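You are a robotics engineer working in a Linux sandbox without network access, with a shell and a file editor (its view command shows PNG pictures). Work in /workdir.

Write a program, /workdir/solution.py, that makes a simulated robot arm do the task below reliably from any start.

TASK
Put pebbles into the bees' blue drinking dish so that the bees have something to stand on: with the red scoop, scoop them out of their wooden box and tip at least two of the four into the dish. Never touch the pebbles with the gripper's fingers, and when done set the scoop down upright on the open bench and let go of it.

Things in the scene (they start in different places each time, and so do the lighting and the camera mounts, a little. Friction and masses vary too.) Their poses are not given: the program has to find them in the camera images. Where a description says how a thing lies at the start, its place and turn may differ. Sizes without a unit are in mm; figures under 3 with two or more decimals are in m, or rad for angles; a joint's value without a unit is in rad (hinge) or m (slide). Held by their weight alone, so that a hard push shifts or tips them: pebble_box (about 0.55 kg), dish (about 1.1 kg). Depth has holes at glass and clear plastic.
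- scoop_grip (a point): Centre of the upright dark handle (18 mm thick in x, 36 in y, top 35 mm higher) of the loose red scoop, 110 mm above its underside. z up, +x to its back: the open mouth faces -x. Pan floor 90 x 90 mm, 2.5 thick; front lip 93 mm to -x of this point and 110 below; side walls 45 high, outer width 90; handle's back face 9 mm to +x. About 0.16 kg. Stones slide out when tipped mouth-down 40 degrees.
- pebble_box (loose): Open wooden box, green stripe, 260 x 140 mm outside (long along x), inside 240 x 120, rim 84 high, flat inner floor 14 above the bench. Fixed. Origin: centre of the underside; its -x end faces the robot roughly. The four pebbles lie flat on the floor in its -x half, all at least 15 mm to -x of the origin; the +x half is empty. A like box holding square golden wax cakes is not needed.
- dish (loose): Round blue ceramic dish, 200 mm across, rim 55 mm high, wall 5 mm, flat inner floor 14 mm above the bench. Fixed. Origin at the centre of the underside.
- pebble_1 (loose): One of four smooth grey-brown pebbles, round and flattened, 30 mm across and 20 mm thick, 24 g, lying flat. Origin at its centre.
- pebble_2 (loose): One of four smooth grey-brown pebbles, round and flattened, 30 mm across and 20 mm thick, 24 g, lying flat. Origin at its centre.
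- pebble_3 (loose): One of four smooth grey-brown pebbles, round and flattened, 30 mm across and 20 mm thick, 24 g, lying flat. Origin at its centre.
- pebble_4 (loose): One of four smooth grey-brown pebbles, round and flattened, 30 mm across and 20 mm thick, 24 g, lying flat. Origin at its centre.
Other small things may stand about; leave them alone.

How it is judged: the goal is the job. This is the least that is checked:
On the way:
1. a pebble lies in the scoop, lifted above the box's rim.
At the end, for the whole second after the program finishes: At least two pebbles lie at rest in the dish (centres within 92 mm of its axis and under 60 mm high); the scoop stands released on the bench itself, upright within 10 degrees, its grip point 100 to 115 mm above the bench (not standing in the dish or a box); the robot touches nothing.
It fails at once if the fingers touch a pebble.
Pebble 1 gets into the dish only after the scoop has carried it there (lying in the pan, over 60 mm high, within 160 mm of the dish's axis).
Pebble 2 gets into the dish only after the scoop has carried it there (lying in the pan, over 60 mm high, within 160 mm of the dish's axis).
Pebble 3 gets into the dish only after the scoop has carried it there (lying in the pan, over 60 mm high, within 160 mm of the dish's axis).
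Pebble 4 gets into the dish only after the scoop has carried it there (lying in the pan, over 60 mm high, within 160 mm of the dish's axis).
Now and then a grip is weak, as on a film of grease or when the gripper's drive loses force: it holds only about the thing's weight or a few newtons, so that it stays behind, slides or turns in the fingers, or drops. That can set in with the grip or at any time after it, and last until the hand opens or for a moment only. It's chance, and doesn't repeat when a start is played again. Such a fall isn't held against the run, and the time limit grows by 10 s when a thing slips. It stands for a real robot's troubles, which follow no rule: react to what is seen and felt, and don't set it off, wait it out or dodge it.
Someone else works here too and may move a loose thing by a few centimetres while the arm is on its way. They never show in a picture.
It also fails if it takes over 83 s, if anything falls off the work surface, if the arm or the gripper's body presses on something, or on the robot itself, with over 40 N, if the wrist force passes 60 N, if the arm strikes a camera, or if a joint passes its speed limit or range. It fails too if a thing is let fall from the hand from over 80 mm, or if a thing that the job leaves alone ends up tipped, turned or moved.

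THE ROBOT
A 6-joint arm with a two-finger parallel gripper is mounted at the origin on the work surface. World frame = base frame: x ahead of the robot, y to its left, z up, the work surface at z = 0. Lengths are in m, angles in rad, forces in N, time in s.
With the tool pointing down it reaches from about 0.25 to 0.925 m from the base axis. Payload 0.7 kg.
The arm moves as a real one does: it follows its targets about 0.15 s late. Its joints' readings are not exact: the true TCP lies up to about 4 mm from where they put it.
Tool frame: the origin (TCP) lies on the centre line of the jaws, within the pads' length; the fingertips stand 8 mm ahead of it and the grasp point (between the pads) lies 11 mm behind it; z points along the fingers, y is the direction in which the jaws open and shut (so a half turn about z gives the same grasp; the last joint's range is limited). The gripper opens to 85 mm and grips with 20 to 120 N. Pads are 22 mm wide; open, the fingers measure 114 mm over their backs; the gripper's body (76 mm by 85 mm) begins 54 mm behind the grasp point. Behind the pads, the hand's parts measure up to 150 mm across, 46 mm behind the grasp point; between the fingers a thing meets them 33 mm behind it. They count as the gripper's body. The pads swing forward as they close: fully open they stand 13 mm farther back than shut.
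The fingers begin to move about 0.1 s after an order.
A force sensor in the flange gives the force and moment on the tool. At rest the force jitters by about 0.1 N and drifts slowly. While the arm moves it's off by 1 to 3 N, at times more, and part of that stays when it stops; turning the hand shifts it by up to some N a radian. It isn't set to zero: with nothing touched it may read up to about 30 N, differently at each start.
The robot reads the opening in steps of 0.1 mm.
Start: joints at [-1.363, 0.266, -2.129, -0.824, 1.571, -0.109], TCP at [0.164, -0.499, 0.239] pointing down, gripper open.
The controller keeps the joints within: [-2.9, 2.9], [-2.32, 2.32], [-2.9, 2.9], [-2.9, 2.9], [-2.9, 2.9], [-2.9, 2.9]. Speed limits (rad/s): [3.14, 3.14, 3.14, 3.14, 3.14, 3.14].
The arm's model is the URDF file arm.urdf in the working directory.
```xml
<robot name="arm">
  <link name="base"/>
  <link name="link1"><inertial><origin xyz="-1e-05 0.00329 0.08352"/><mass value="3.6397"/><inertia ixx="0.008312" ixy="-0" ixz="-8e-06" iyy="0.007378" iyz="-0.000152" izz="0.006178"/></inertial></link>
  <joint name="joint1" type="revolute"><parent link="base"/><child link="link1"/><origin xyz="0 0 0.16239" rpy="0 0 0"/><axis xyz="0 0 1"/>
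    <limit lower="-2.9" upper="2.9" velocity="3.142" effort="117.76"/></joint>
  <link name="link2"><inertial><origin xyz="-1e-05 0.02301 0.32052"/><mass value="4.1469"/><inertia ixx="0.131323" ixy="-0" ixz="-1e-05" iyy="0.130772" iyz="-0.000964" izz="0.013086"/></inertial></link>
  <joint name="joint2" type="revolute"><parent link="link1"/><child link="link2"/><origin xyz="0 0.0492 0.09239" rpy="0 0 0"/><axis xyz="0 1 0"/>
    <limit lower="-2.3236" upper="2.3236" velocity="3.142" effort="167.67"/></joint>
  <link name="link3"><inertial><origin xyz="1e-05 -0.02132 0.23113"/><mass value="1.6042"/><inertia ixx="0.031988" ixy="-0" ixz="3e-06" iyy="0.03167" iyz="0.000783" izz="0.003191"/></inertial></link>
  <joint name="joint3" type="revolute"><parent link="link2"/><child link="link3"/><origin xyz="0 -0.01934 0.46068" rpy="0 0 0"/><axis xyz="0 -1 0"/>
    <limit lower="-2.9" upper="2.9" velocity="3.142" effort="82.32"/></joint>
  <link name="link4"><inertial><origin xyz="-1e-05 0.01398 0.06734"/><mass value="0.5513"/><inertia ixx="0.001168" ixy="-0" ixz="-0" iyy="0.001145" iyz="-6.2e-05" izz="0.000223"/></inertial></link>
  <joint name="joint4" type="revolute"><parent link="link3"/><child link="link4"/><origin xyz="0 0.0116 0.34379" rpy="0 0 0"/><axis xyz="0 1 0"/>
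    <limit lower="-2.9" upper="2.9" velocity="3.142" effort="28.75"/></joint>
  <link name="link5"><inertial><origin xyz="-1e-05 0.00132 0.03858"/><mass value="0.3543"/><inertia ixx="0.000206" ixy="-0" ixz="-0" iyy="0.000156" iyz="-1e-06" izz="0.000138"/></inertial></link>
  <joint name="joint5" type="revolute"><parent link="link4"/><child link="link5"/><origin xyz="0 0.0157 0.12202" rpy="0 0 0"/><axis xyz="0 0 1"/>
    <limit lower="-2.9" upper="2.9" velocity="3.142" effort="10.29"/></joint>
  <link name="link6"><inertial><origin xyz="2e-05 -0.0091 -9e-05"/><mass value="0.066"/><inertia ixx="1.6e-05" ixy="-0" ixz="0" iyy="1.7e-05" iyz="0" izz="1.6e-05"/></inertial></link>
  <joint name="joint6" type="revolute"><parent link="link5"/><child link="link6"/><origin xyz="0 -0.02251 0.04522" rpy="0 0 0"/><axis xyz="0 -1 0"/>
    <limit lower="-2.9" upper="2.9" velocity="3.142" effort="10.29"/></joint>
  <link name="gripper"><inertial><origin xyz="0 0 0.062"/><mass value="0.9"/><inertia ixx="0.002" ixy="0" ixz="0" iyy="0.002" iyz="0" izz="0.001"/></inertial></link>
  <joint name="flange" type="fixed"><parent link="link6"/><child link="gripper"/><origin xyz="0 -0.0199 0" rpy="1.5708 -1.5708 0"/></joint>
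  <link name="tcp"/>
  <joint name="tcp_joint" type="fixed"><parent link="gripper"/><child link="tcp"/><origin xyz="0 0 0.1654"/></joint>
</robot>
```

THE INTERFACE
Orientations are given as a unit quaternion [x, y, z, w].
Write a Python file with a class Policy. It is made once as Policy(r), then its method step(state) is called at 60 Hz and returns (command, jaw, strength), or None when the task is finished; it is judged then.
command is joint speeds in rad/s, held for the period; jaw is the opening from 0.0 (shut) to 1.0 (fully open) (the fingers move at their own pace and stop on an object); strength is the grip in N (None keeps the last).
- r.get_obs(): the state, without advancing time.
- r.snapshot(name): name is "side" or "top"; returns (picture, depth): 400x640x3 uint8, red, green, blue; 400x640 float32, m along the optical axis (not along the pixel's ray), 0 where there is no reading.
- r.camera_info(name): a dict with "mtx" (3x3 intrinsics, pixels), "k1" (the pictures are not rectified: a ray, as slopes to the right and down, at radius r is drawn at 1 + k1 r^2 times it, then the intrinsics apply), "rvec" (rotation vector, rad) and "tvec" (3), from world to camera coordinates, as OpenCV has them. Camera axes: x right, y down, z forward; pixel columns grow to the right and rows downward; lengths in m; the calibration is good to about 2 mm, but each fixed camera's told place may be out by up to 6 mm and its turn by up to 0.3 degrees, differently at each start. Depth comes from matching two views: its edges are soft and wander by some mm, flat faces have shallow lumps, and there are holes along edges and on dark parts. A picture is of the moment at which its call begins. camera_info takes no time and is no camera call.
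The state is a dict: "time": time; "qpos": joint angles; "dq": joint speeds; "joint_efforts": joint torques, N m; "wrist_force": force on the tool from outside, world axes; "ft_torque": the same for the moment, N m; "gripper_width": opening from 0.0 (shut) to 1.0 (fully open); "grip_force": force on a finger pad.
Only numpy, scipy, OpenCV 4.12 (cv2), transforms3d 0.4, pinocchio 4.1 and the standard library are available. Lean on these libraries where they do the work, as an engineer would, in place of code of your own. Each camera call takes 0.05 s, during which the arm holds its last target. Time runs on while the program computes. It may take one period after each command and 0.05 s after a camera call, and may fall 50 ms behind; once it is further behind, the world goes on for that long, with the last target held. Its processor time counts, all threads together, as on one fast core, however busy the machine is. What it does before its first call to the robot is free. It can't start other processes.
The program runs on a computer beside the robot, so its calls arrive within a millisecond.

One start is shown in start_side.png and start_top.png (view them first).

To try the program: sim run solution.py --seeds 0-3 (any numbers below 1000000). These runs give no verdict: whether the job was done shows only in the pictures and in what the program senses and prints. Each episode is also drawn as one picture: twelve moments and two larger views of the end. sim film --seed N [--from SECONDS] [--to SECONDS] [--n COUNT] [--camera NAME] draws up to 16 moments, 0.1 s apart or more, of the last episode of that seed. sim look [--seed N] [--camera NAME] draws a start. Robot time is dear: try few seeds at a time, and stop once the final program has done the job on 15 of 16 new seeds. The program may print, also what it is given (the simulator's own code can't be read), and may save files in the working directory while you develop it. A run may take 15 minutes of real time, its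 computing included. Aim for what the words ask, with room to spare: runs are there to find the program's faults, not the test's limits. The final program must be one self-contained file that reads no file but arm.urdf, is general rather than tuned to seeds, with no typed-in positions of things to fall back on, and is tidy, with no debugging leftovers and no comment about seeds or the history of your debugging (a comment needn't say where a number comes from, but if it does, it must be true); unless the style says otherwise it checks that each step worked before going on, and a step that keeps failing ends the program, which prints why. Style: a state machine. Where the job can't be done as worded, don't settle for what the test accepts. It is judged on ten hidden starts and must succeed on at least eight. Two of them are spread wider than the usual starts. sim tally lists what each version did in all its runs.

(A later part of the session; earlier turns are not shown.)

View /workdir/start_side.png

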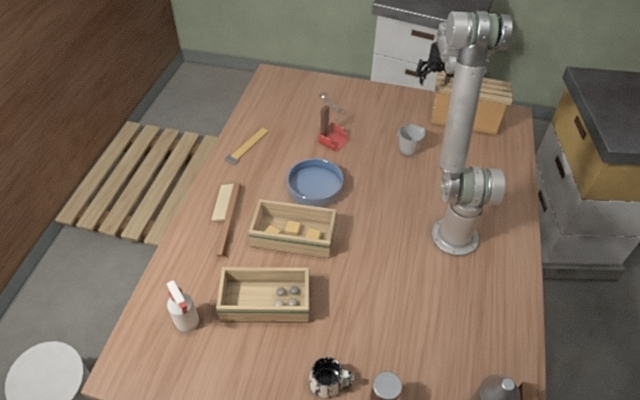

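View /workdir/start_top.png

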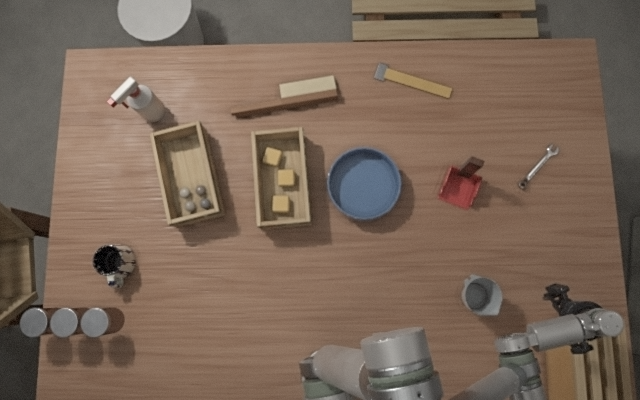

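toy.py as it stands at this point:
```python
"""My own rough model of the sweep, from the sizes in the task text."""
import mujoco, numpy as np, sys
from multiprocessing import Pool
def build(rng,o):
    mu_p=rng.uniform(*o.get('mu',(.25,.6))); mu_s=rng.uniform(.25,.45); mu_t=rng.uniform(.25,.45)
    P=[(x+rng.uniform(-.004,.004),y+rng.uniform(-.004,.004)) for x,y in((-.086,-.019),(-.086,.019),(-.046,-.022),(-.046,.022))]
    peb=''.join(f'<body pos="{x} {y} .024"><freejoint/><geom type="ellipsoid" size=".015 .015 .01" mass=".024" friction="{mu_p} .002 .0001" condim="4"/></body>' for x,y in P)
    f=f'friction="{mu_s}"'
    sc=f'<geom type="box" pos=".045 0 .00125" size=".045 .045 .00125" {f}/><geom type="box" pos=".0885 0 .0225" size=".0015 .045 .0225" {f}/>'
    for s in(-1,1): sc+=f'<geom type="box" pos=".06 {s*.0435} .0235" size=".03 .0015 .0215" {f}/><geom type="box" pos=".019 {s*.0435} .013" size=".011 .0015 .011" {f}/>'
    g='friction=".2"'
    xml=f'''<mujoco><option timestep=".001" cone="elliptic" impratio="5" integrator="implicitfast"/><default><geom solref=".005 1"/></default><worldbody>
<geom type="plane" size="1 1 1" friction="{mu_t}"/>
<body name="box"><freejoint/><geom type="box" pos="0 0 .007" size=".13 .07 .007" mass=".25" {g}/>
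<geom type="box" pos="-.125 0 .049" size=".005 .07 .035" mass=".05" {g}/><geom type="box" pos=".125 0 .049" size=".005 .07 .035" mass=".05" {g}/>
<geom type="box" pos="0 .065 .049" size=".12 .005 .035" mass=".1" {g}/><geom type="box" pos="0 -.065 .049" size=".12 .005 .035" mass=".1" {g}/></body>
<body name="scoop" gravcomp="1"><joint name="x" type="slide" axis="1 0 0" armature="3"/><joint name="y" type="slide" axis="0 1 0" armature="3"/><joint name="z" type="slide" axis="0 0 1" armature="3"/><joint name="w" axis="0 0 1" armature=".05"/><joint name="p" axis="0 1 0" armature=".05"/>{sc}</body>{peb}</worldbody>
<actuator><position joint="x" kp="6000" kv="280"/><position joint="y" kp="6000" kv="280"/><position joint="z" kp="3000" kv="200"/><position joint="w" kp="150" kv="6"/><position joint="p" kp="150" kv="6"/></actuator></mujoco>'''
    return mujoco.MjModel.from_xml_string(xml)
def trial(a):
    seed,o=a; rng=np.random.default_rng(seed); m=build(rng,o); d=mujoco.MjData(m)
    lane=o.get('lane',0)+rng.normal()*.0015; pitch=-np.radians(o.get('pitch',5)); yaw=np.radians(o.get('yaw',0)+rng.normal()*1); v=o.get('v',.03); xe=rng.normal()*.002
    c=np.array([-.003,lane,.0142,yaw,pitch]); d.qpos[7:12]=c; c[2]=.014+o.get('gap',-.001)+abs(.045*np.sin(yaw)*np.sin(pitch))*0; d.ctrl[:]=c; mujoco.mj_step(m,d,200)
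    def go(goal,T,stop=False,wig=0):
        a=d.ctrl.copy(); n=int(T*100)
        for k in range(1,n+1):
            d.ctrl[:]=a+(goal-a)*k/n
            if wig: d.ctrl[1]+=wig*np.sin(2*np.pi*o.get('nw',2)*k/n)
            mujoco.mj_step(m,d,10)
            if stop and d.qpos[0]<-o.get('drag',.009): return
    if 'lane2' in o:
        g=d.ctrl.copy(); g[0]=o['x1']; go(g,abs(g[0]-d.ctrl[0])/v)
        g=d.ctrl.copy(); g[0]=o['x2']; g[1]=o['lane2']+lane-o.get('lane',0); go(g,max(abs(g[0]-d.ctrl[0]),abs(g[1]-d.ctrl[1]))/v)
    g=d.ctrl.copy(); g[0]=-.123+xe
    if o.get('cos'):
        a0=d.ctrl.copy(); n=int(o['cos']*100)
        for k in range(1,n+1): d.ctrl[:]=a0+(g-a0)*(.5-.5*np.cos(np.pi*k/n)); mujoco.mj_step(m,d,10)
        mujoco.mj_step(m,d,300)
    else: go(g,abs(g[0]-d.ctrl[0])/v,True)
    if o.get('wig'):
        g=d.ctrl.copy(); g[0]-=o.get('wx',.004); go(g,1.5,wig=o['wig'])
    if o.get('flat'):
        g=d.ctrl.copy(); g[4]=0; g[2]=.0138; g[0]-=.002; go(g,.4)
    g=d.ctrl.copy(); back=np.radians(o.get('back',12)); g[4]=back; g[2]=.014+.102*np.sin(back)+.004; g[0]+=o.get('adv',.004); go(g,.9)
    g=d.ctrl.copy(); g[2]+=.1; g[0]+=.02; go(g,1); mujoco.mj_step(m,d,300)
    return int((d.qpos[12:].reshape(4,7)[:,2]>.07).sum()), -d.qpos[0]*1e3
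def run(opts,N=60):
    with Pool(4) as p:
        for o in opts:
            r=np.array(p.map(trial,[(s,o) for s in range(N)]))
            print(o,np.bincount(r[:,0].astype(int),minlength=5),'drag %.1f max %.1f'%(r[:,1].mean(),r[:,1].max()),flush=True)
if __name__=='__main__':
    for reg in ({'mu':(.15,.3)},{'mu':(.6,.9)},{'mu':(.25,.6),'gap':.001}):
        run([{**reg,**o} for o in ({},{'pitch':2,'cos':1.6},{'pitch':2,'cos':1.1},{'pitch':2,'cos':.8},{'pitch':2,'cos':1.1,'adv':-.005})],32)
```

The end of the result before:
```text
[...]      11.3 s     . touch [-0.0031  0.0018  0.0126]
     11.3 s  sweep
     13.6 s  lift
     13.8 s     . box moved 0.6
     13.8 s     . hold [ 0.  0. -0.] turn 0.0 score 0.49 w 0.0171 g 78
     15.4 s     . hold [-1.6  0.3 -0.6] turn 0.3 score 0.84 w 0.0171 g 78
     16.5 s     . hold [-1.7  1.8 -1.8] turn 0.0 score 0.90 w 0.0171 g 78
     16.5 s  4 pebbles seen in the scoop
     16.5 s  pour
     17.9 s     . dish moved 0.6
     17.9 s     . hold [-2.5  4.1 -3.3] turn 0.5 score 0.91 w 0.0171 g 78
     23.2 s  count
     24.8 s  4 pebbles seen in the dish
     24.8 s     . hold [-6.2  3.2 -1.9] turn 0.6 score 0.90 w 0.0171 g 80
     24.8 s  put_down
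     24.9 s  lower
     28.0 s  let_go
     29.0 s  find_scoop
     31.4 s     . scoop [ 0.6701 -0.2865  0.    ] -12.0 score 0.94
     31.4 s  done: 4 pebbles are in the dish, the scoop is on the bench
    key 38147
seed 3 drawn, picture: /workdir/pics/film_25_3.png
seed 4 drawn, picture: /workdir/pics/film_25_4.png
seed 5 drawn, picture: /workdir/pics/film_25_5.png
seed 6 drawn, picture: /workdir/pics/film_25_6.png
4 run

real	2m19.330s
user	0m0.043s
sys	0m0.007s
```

```bash
cd /workdir; python show.py 11273 8 28; cp z.png z1.png; python show.py 11273 10.5 15; cp p.png p1.png
```

View /workdir/z1.png

View /workdir/p1.png

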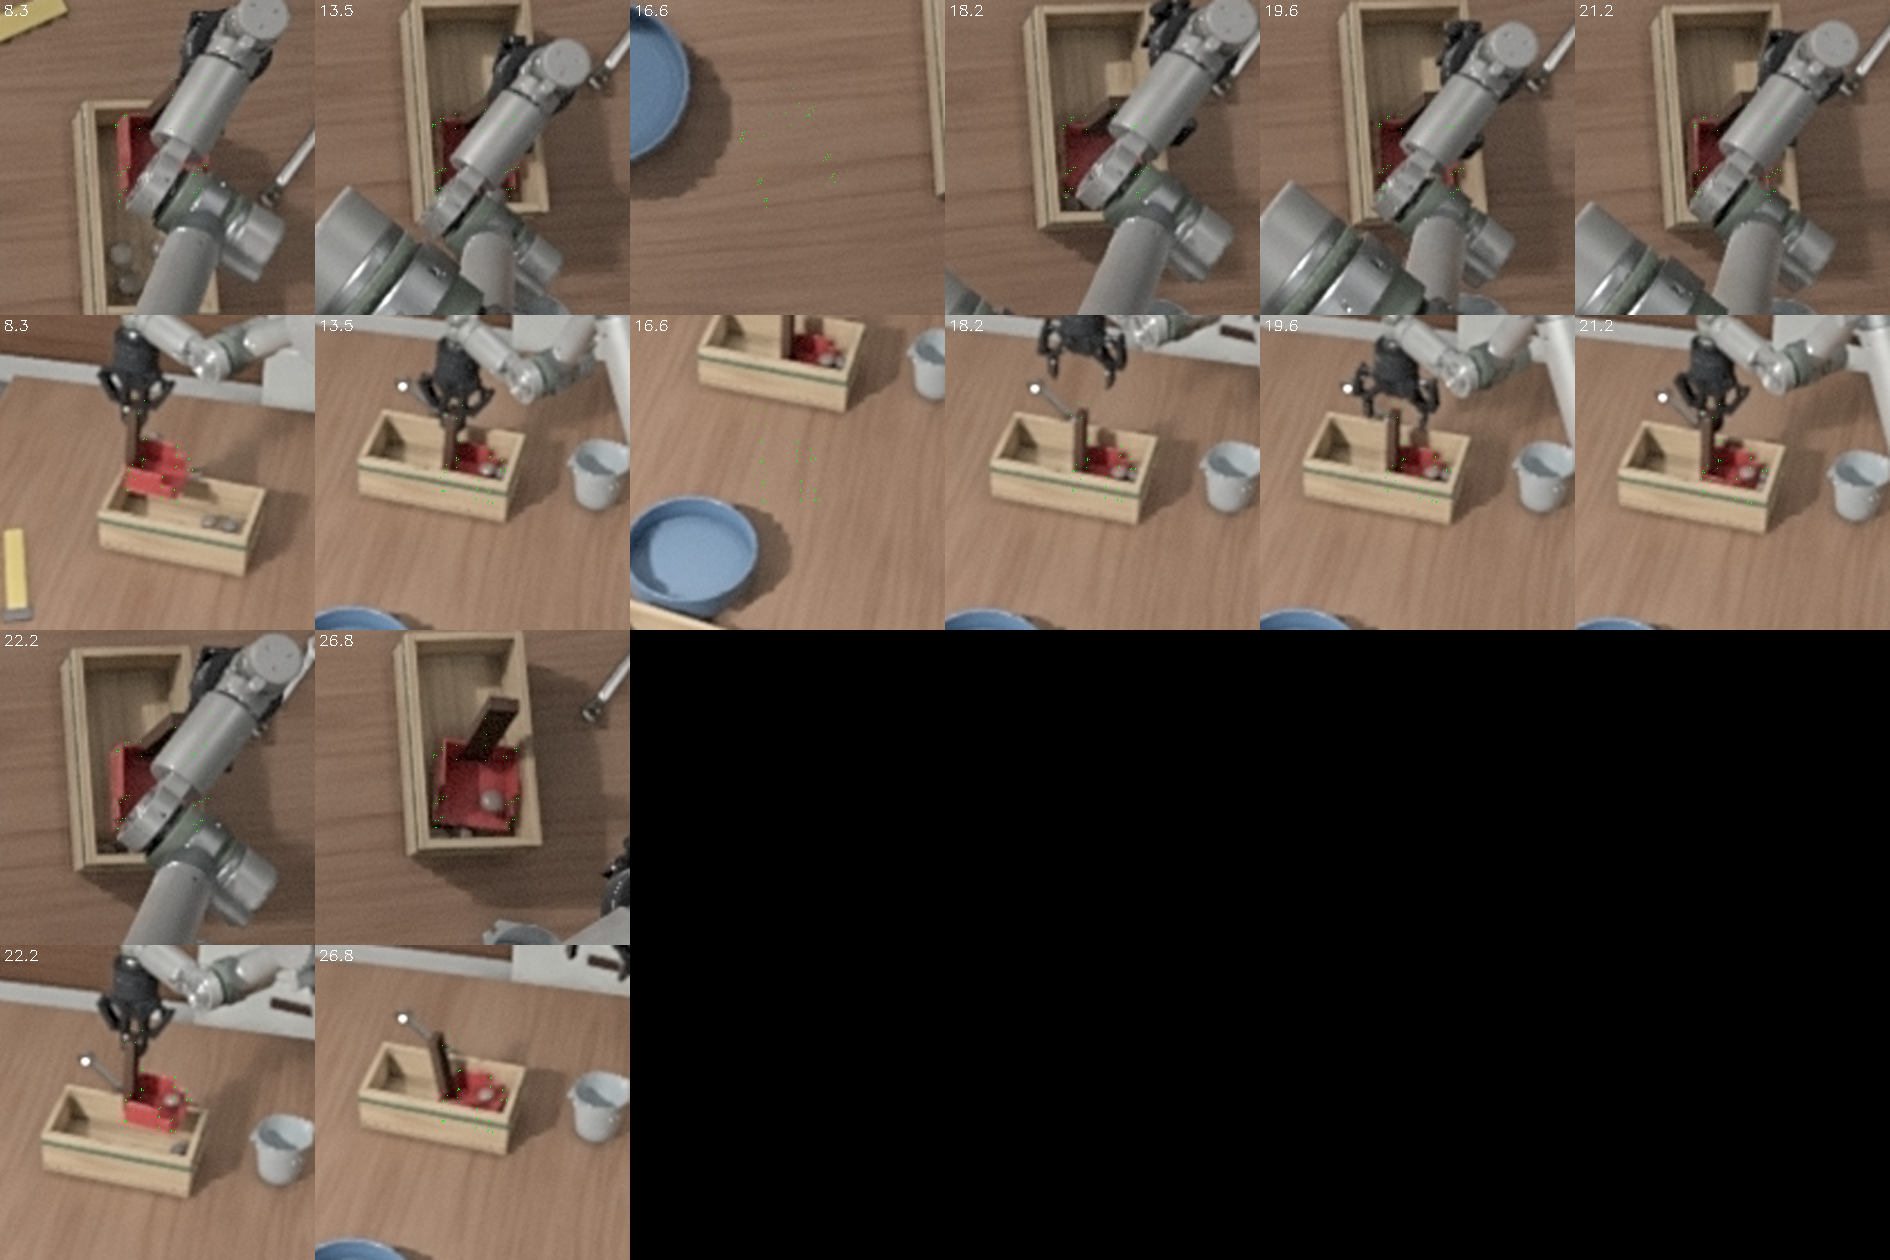

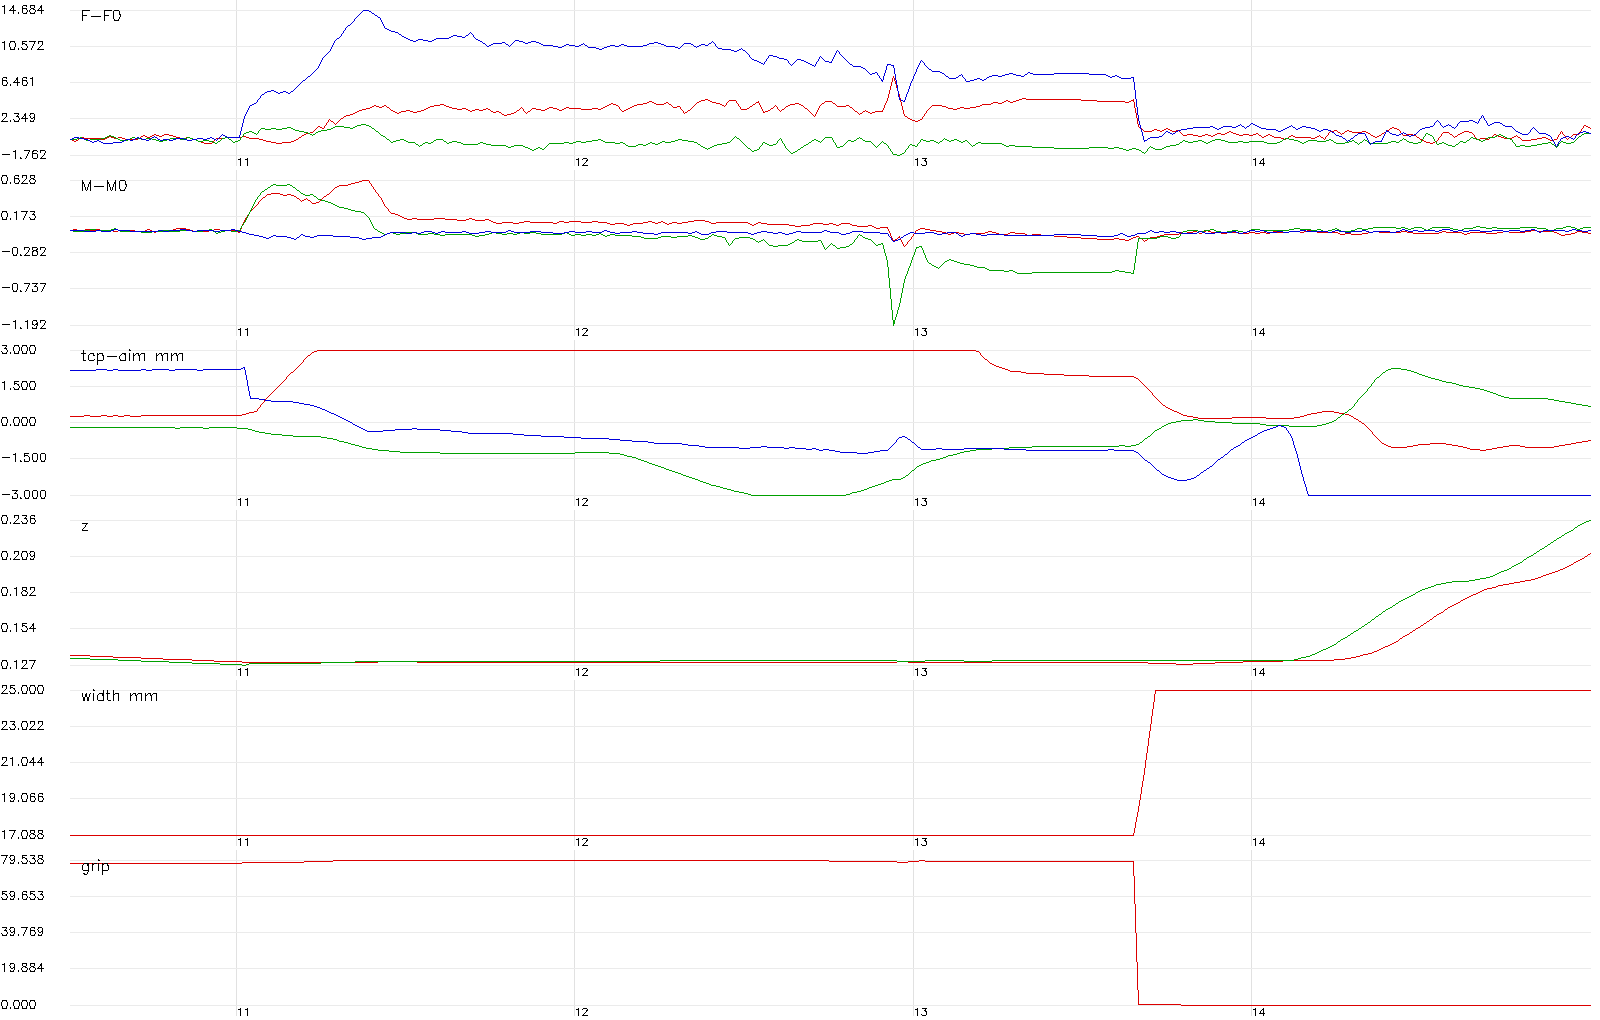

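```bash
cd /workdir; python - <<'E'
s=open('toy.py').read()
a=s.index("def trial"); b=s.index("def run(")
s=s[:a]+'''def trial(a):
    seed,o=a; rng=np.random.default_rng(seed); m=build(rng,{'mu':(.5,.85),**o}); d=mujoco.MjData(m); res=[]
    pitch=-np.radians(o.get('pitch',3)); yaw=np.radians(rng.normal()*1.5); ye=rng.normal()*.0015; xe=rng.normal()*.002
    c=np.array([-.003,ye,.0142,yaw,pitch]); d.qpos[7:12]=c; d.ctrl[:]=c; tgt=c.copy(); f1=c.copy()
    def step():
        f1[:]+=(tgt-f1)*.01/.06; d.ctrl[:]+=(f1-d.ctrl)*.01/.06; mujoco.mj_step(m,d,10)
    def go(g,T,prof=lambda u:.5-.5*np.cos(np.pi*u)):
        a=tgt.copy(); n=int(T*100)
        for k in range(1,n+1): tgt[:]=a+(np.array(g)-a)*prof(k/n); step()
    for att in range(o.get('n',1)):
        bx,by=d.qpos[:2]; lane=ye+by
        if att:
            P=d.qpos[12:].reshape(4,7); P=P[P[:,2]<.07]
            L=np.arange(-11,12)*.001; lane+=L[np.exp(-((P[:,1]-by-L[:,None])/.04)**4).sum(1).argmax()]*o.get('uselane',1)
            go([bx-.003,lane,.12,yaw,pitch],1); go([bx-.003,lane,.0142,yaw,pitch],1)
        go([bx-.017,lane,.0125,yaw,pitch],.5,lambda u:u)
        prof={'cos':lambda u:.5-.5*np.cos(np.pi*u),'acc':lambda u:u*u,'lin':lambda u:u}[o.get('prof','cos')]
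        go([bx-.123+xe,lane,.0125,yaw,pitch],o.get('T',1.),prof); go(tgt.copy(),.4)
        drag=bx-d.qpos[0]
        back=np.radians(12); adv=.002-(o.get('dig',0) if drag>.009 else 0)
        go([tgt[0]+adv,lane,.014+.102*np.sin(back)+.005,yaw,back],o.get('Td',.8))
        go([tgt[0]+.02,lane,.14,yaw,back],1); go(tgt.copy(),.3)
        n=int((d.qpos[12:].reshape(4,7)[:,2]>.07).sum())
        if n>=2: break
    return n,-d.qpos[0]*1e3
'''+s[b:]
s=s[:s.index("if __name__")]+'''if __name__=='__main__':
    run(eval(sys.argv[1]),48)
'''
open('toy.py','w').write(s)
E
time python toy.py "[{}, {'T':.7},{'prof':'lin','T':.6},{'prof':'acc','T':1.},{'prof':'acc','T':.75},{'prof':'lin','T':.4},{'dig':.012},{'dig':.02},{'pitch':1},{'pitch':7},{'n':2},{'n':2,'uselane':0},{'prof':'acc','T':.75,'dig':.015},{'prof':'acc','T':.75,'n':2}]"
```

```text
{} [ 0  3  3  0 42] drag 7.0 max 31.0
{'T': 0.7} [ 0  1 22  4 21] drag 16.7 max 31.8
{'prof': 'lin', 'T': 0.6} [ 0  0 22  4 22] drag 16.0 max 31.8
{'prof': 'acc', 'T': 1.0} [ 0  1  6  1 40] drag 6.9 max 30.6
{'prof': 'acc', 'T': 0.75} [ 0  5  5  5 33] drag 10.4 max 30.4
{'prof': 'lin', 'T': 0.4} [ 0  0 13  4 31] drag 11.3 max 28.8
{'dig': 0.012} [ 0  1  0  0 47] drag 6.7 max 42.7
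{'dig': 0.02} [ 0  1  0  0 47] drag 7.7 max 50.5
{'pitch': 1} [ 0  1  3  1 43] drag 6.9 max 30.8
{'pitch': 7} [ 0  5  5  1 37] drag 8.2 max 30.9
{'n': 2} [ 2  1  3  0 42] drag 10.3 max 123.2
{'n': 2, 'uselane': 0} [ 1  2  3  0 42] drag 8.8 max 61.6
{'prof': 'acc', 'T': 0.75, 'dig': 0.015} [ 0  3  2  1 42] drag 11.9 max 45.0
{'prof': 'acc', 'T': 0.75, 'n': 2} [ 1  1  6  7 33] drag 12.4 max 60.7

real	0m56.310s
user	3m29.952s
sys	0m0.145s
```

```bash
cd /workdir; sed -i 's/run(eval(sys.argv\[1\]),48)/run(eval(sys.argv[1]),120)/' toy.py; time python toy.py "[{'T':.9},{'T':1.0},{'T':1.15},{'T':1.35},{'T':1.1,'pitch':2,'dig':.007},{'T':1.1,'pitch':2,'dig':.012},{'T':1.1,'pitch':2,'dig':.012,'n':3},{'T':1.1,'pitch':2,'dig':.012,'mu':(.7,1.)}]"
```

```text
{'T': 0.9} [ 1  7 32  5 75] drag 12.3 max 33.5
{'T': 1.0} [  0   6  11   0 103] drag 7.4 max 33.3
{'T': 1.15} [ 2 10 19  0 89] drag 9.4 max 33.4
{'T': 1.35} [ 5 13 19  1 82] drag 10.7 max 33.4
{'T': 1.1, 'pitch': 2, 'dig': 0.007} [  0   1  10   6 103] drag 8.5 max 40.2
{'T': 1.1, 'pitch': 2, 'dig': 0.012} [  0   1   9   0 110] drag 9.0 max 45.0
{'T': 1.1, 'pitch': 2, 'dig': 0.012, 'n': 3} [  0   1   9   0 110] drag 9.6 max 118.8
{'T': 1.1, 'pitch': 2, 'dig': 0.012, 'mu': (0.7, 1.0)} [ 3 17 38  0 62] drag 23.9 max 45.2

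real	1m27.753s
user	5m25.648s
sys	0m0.343s
```

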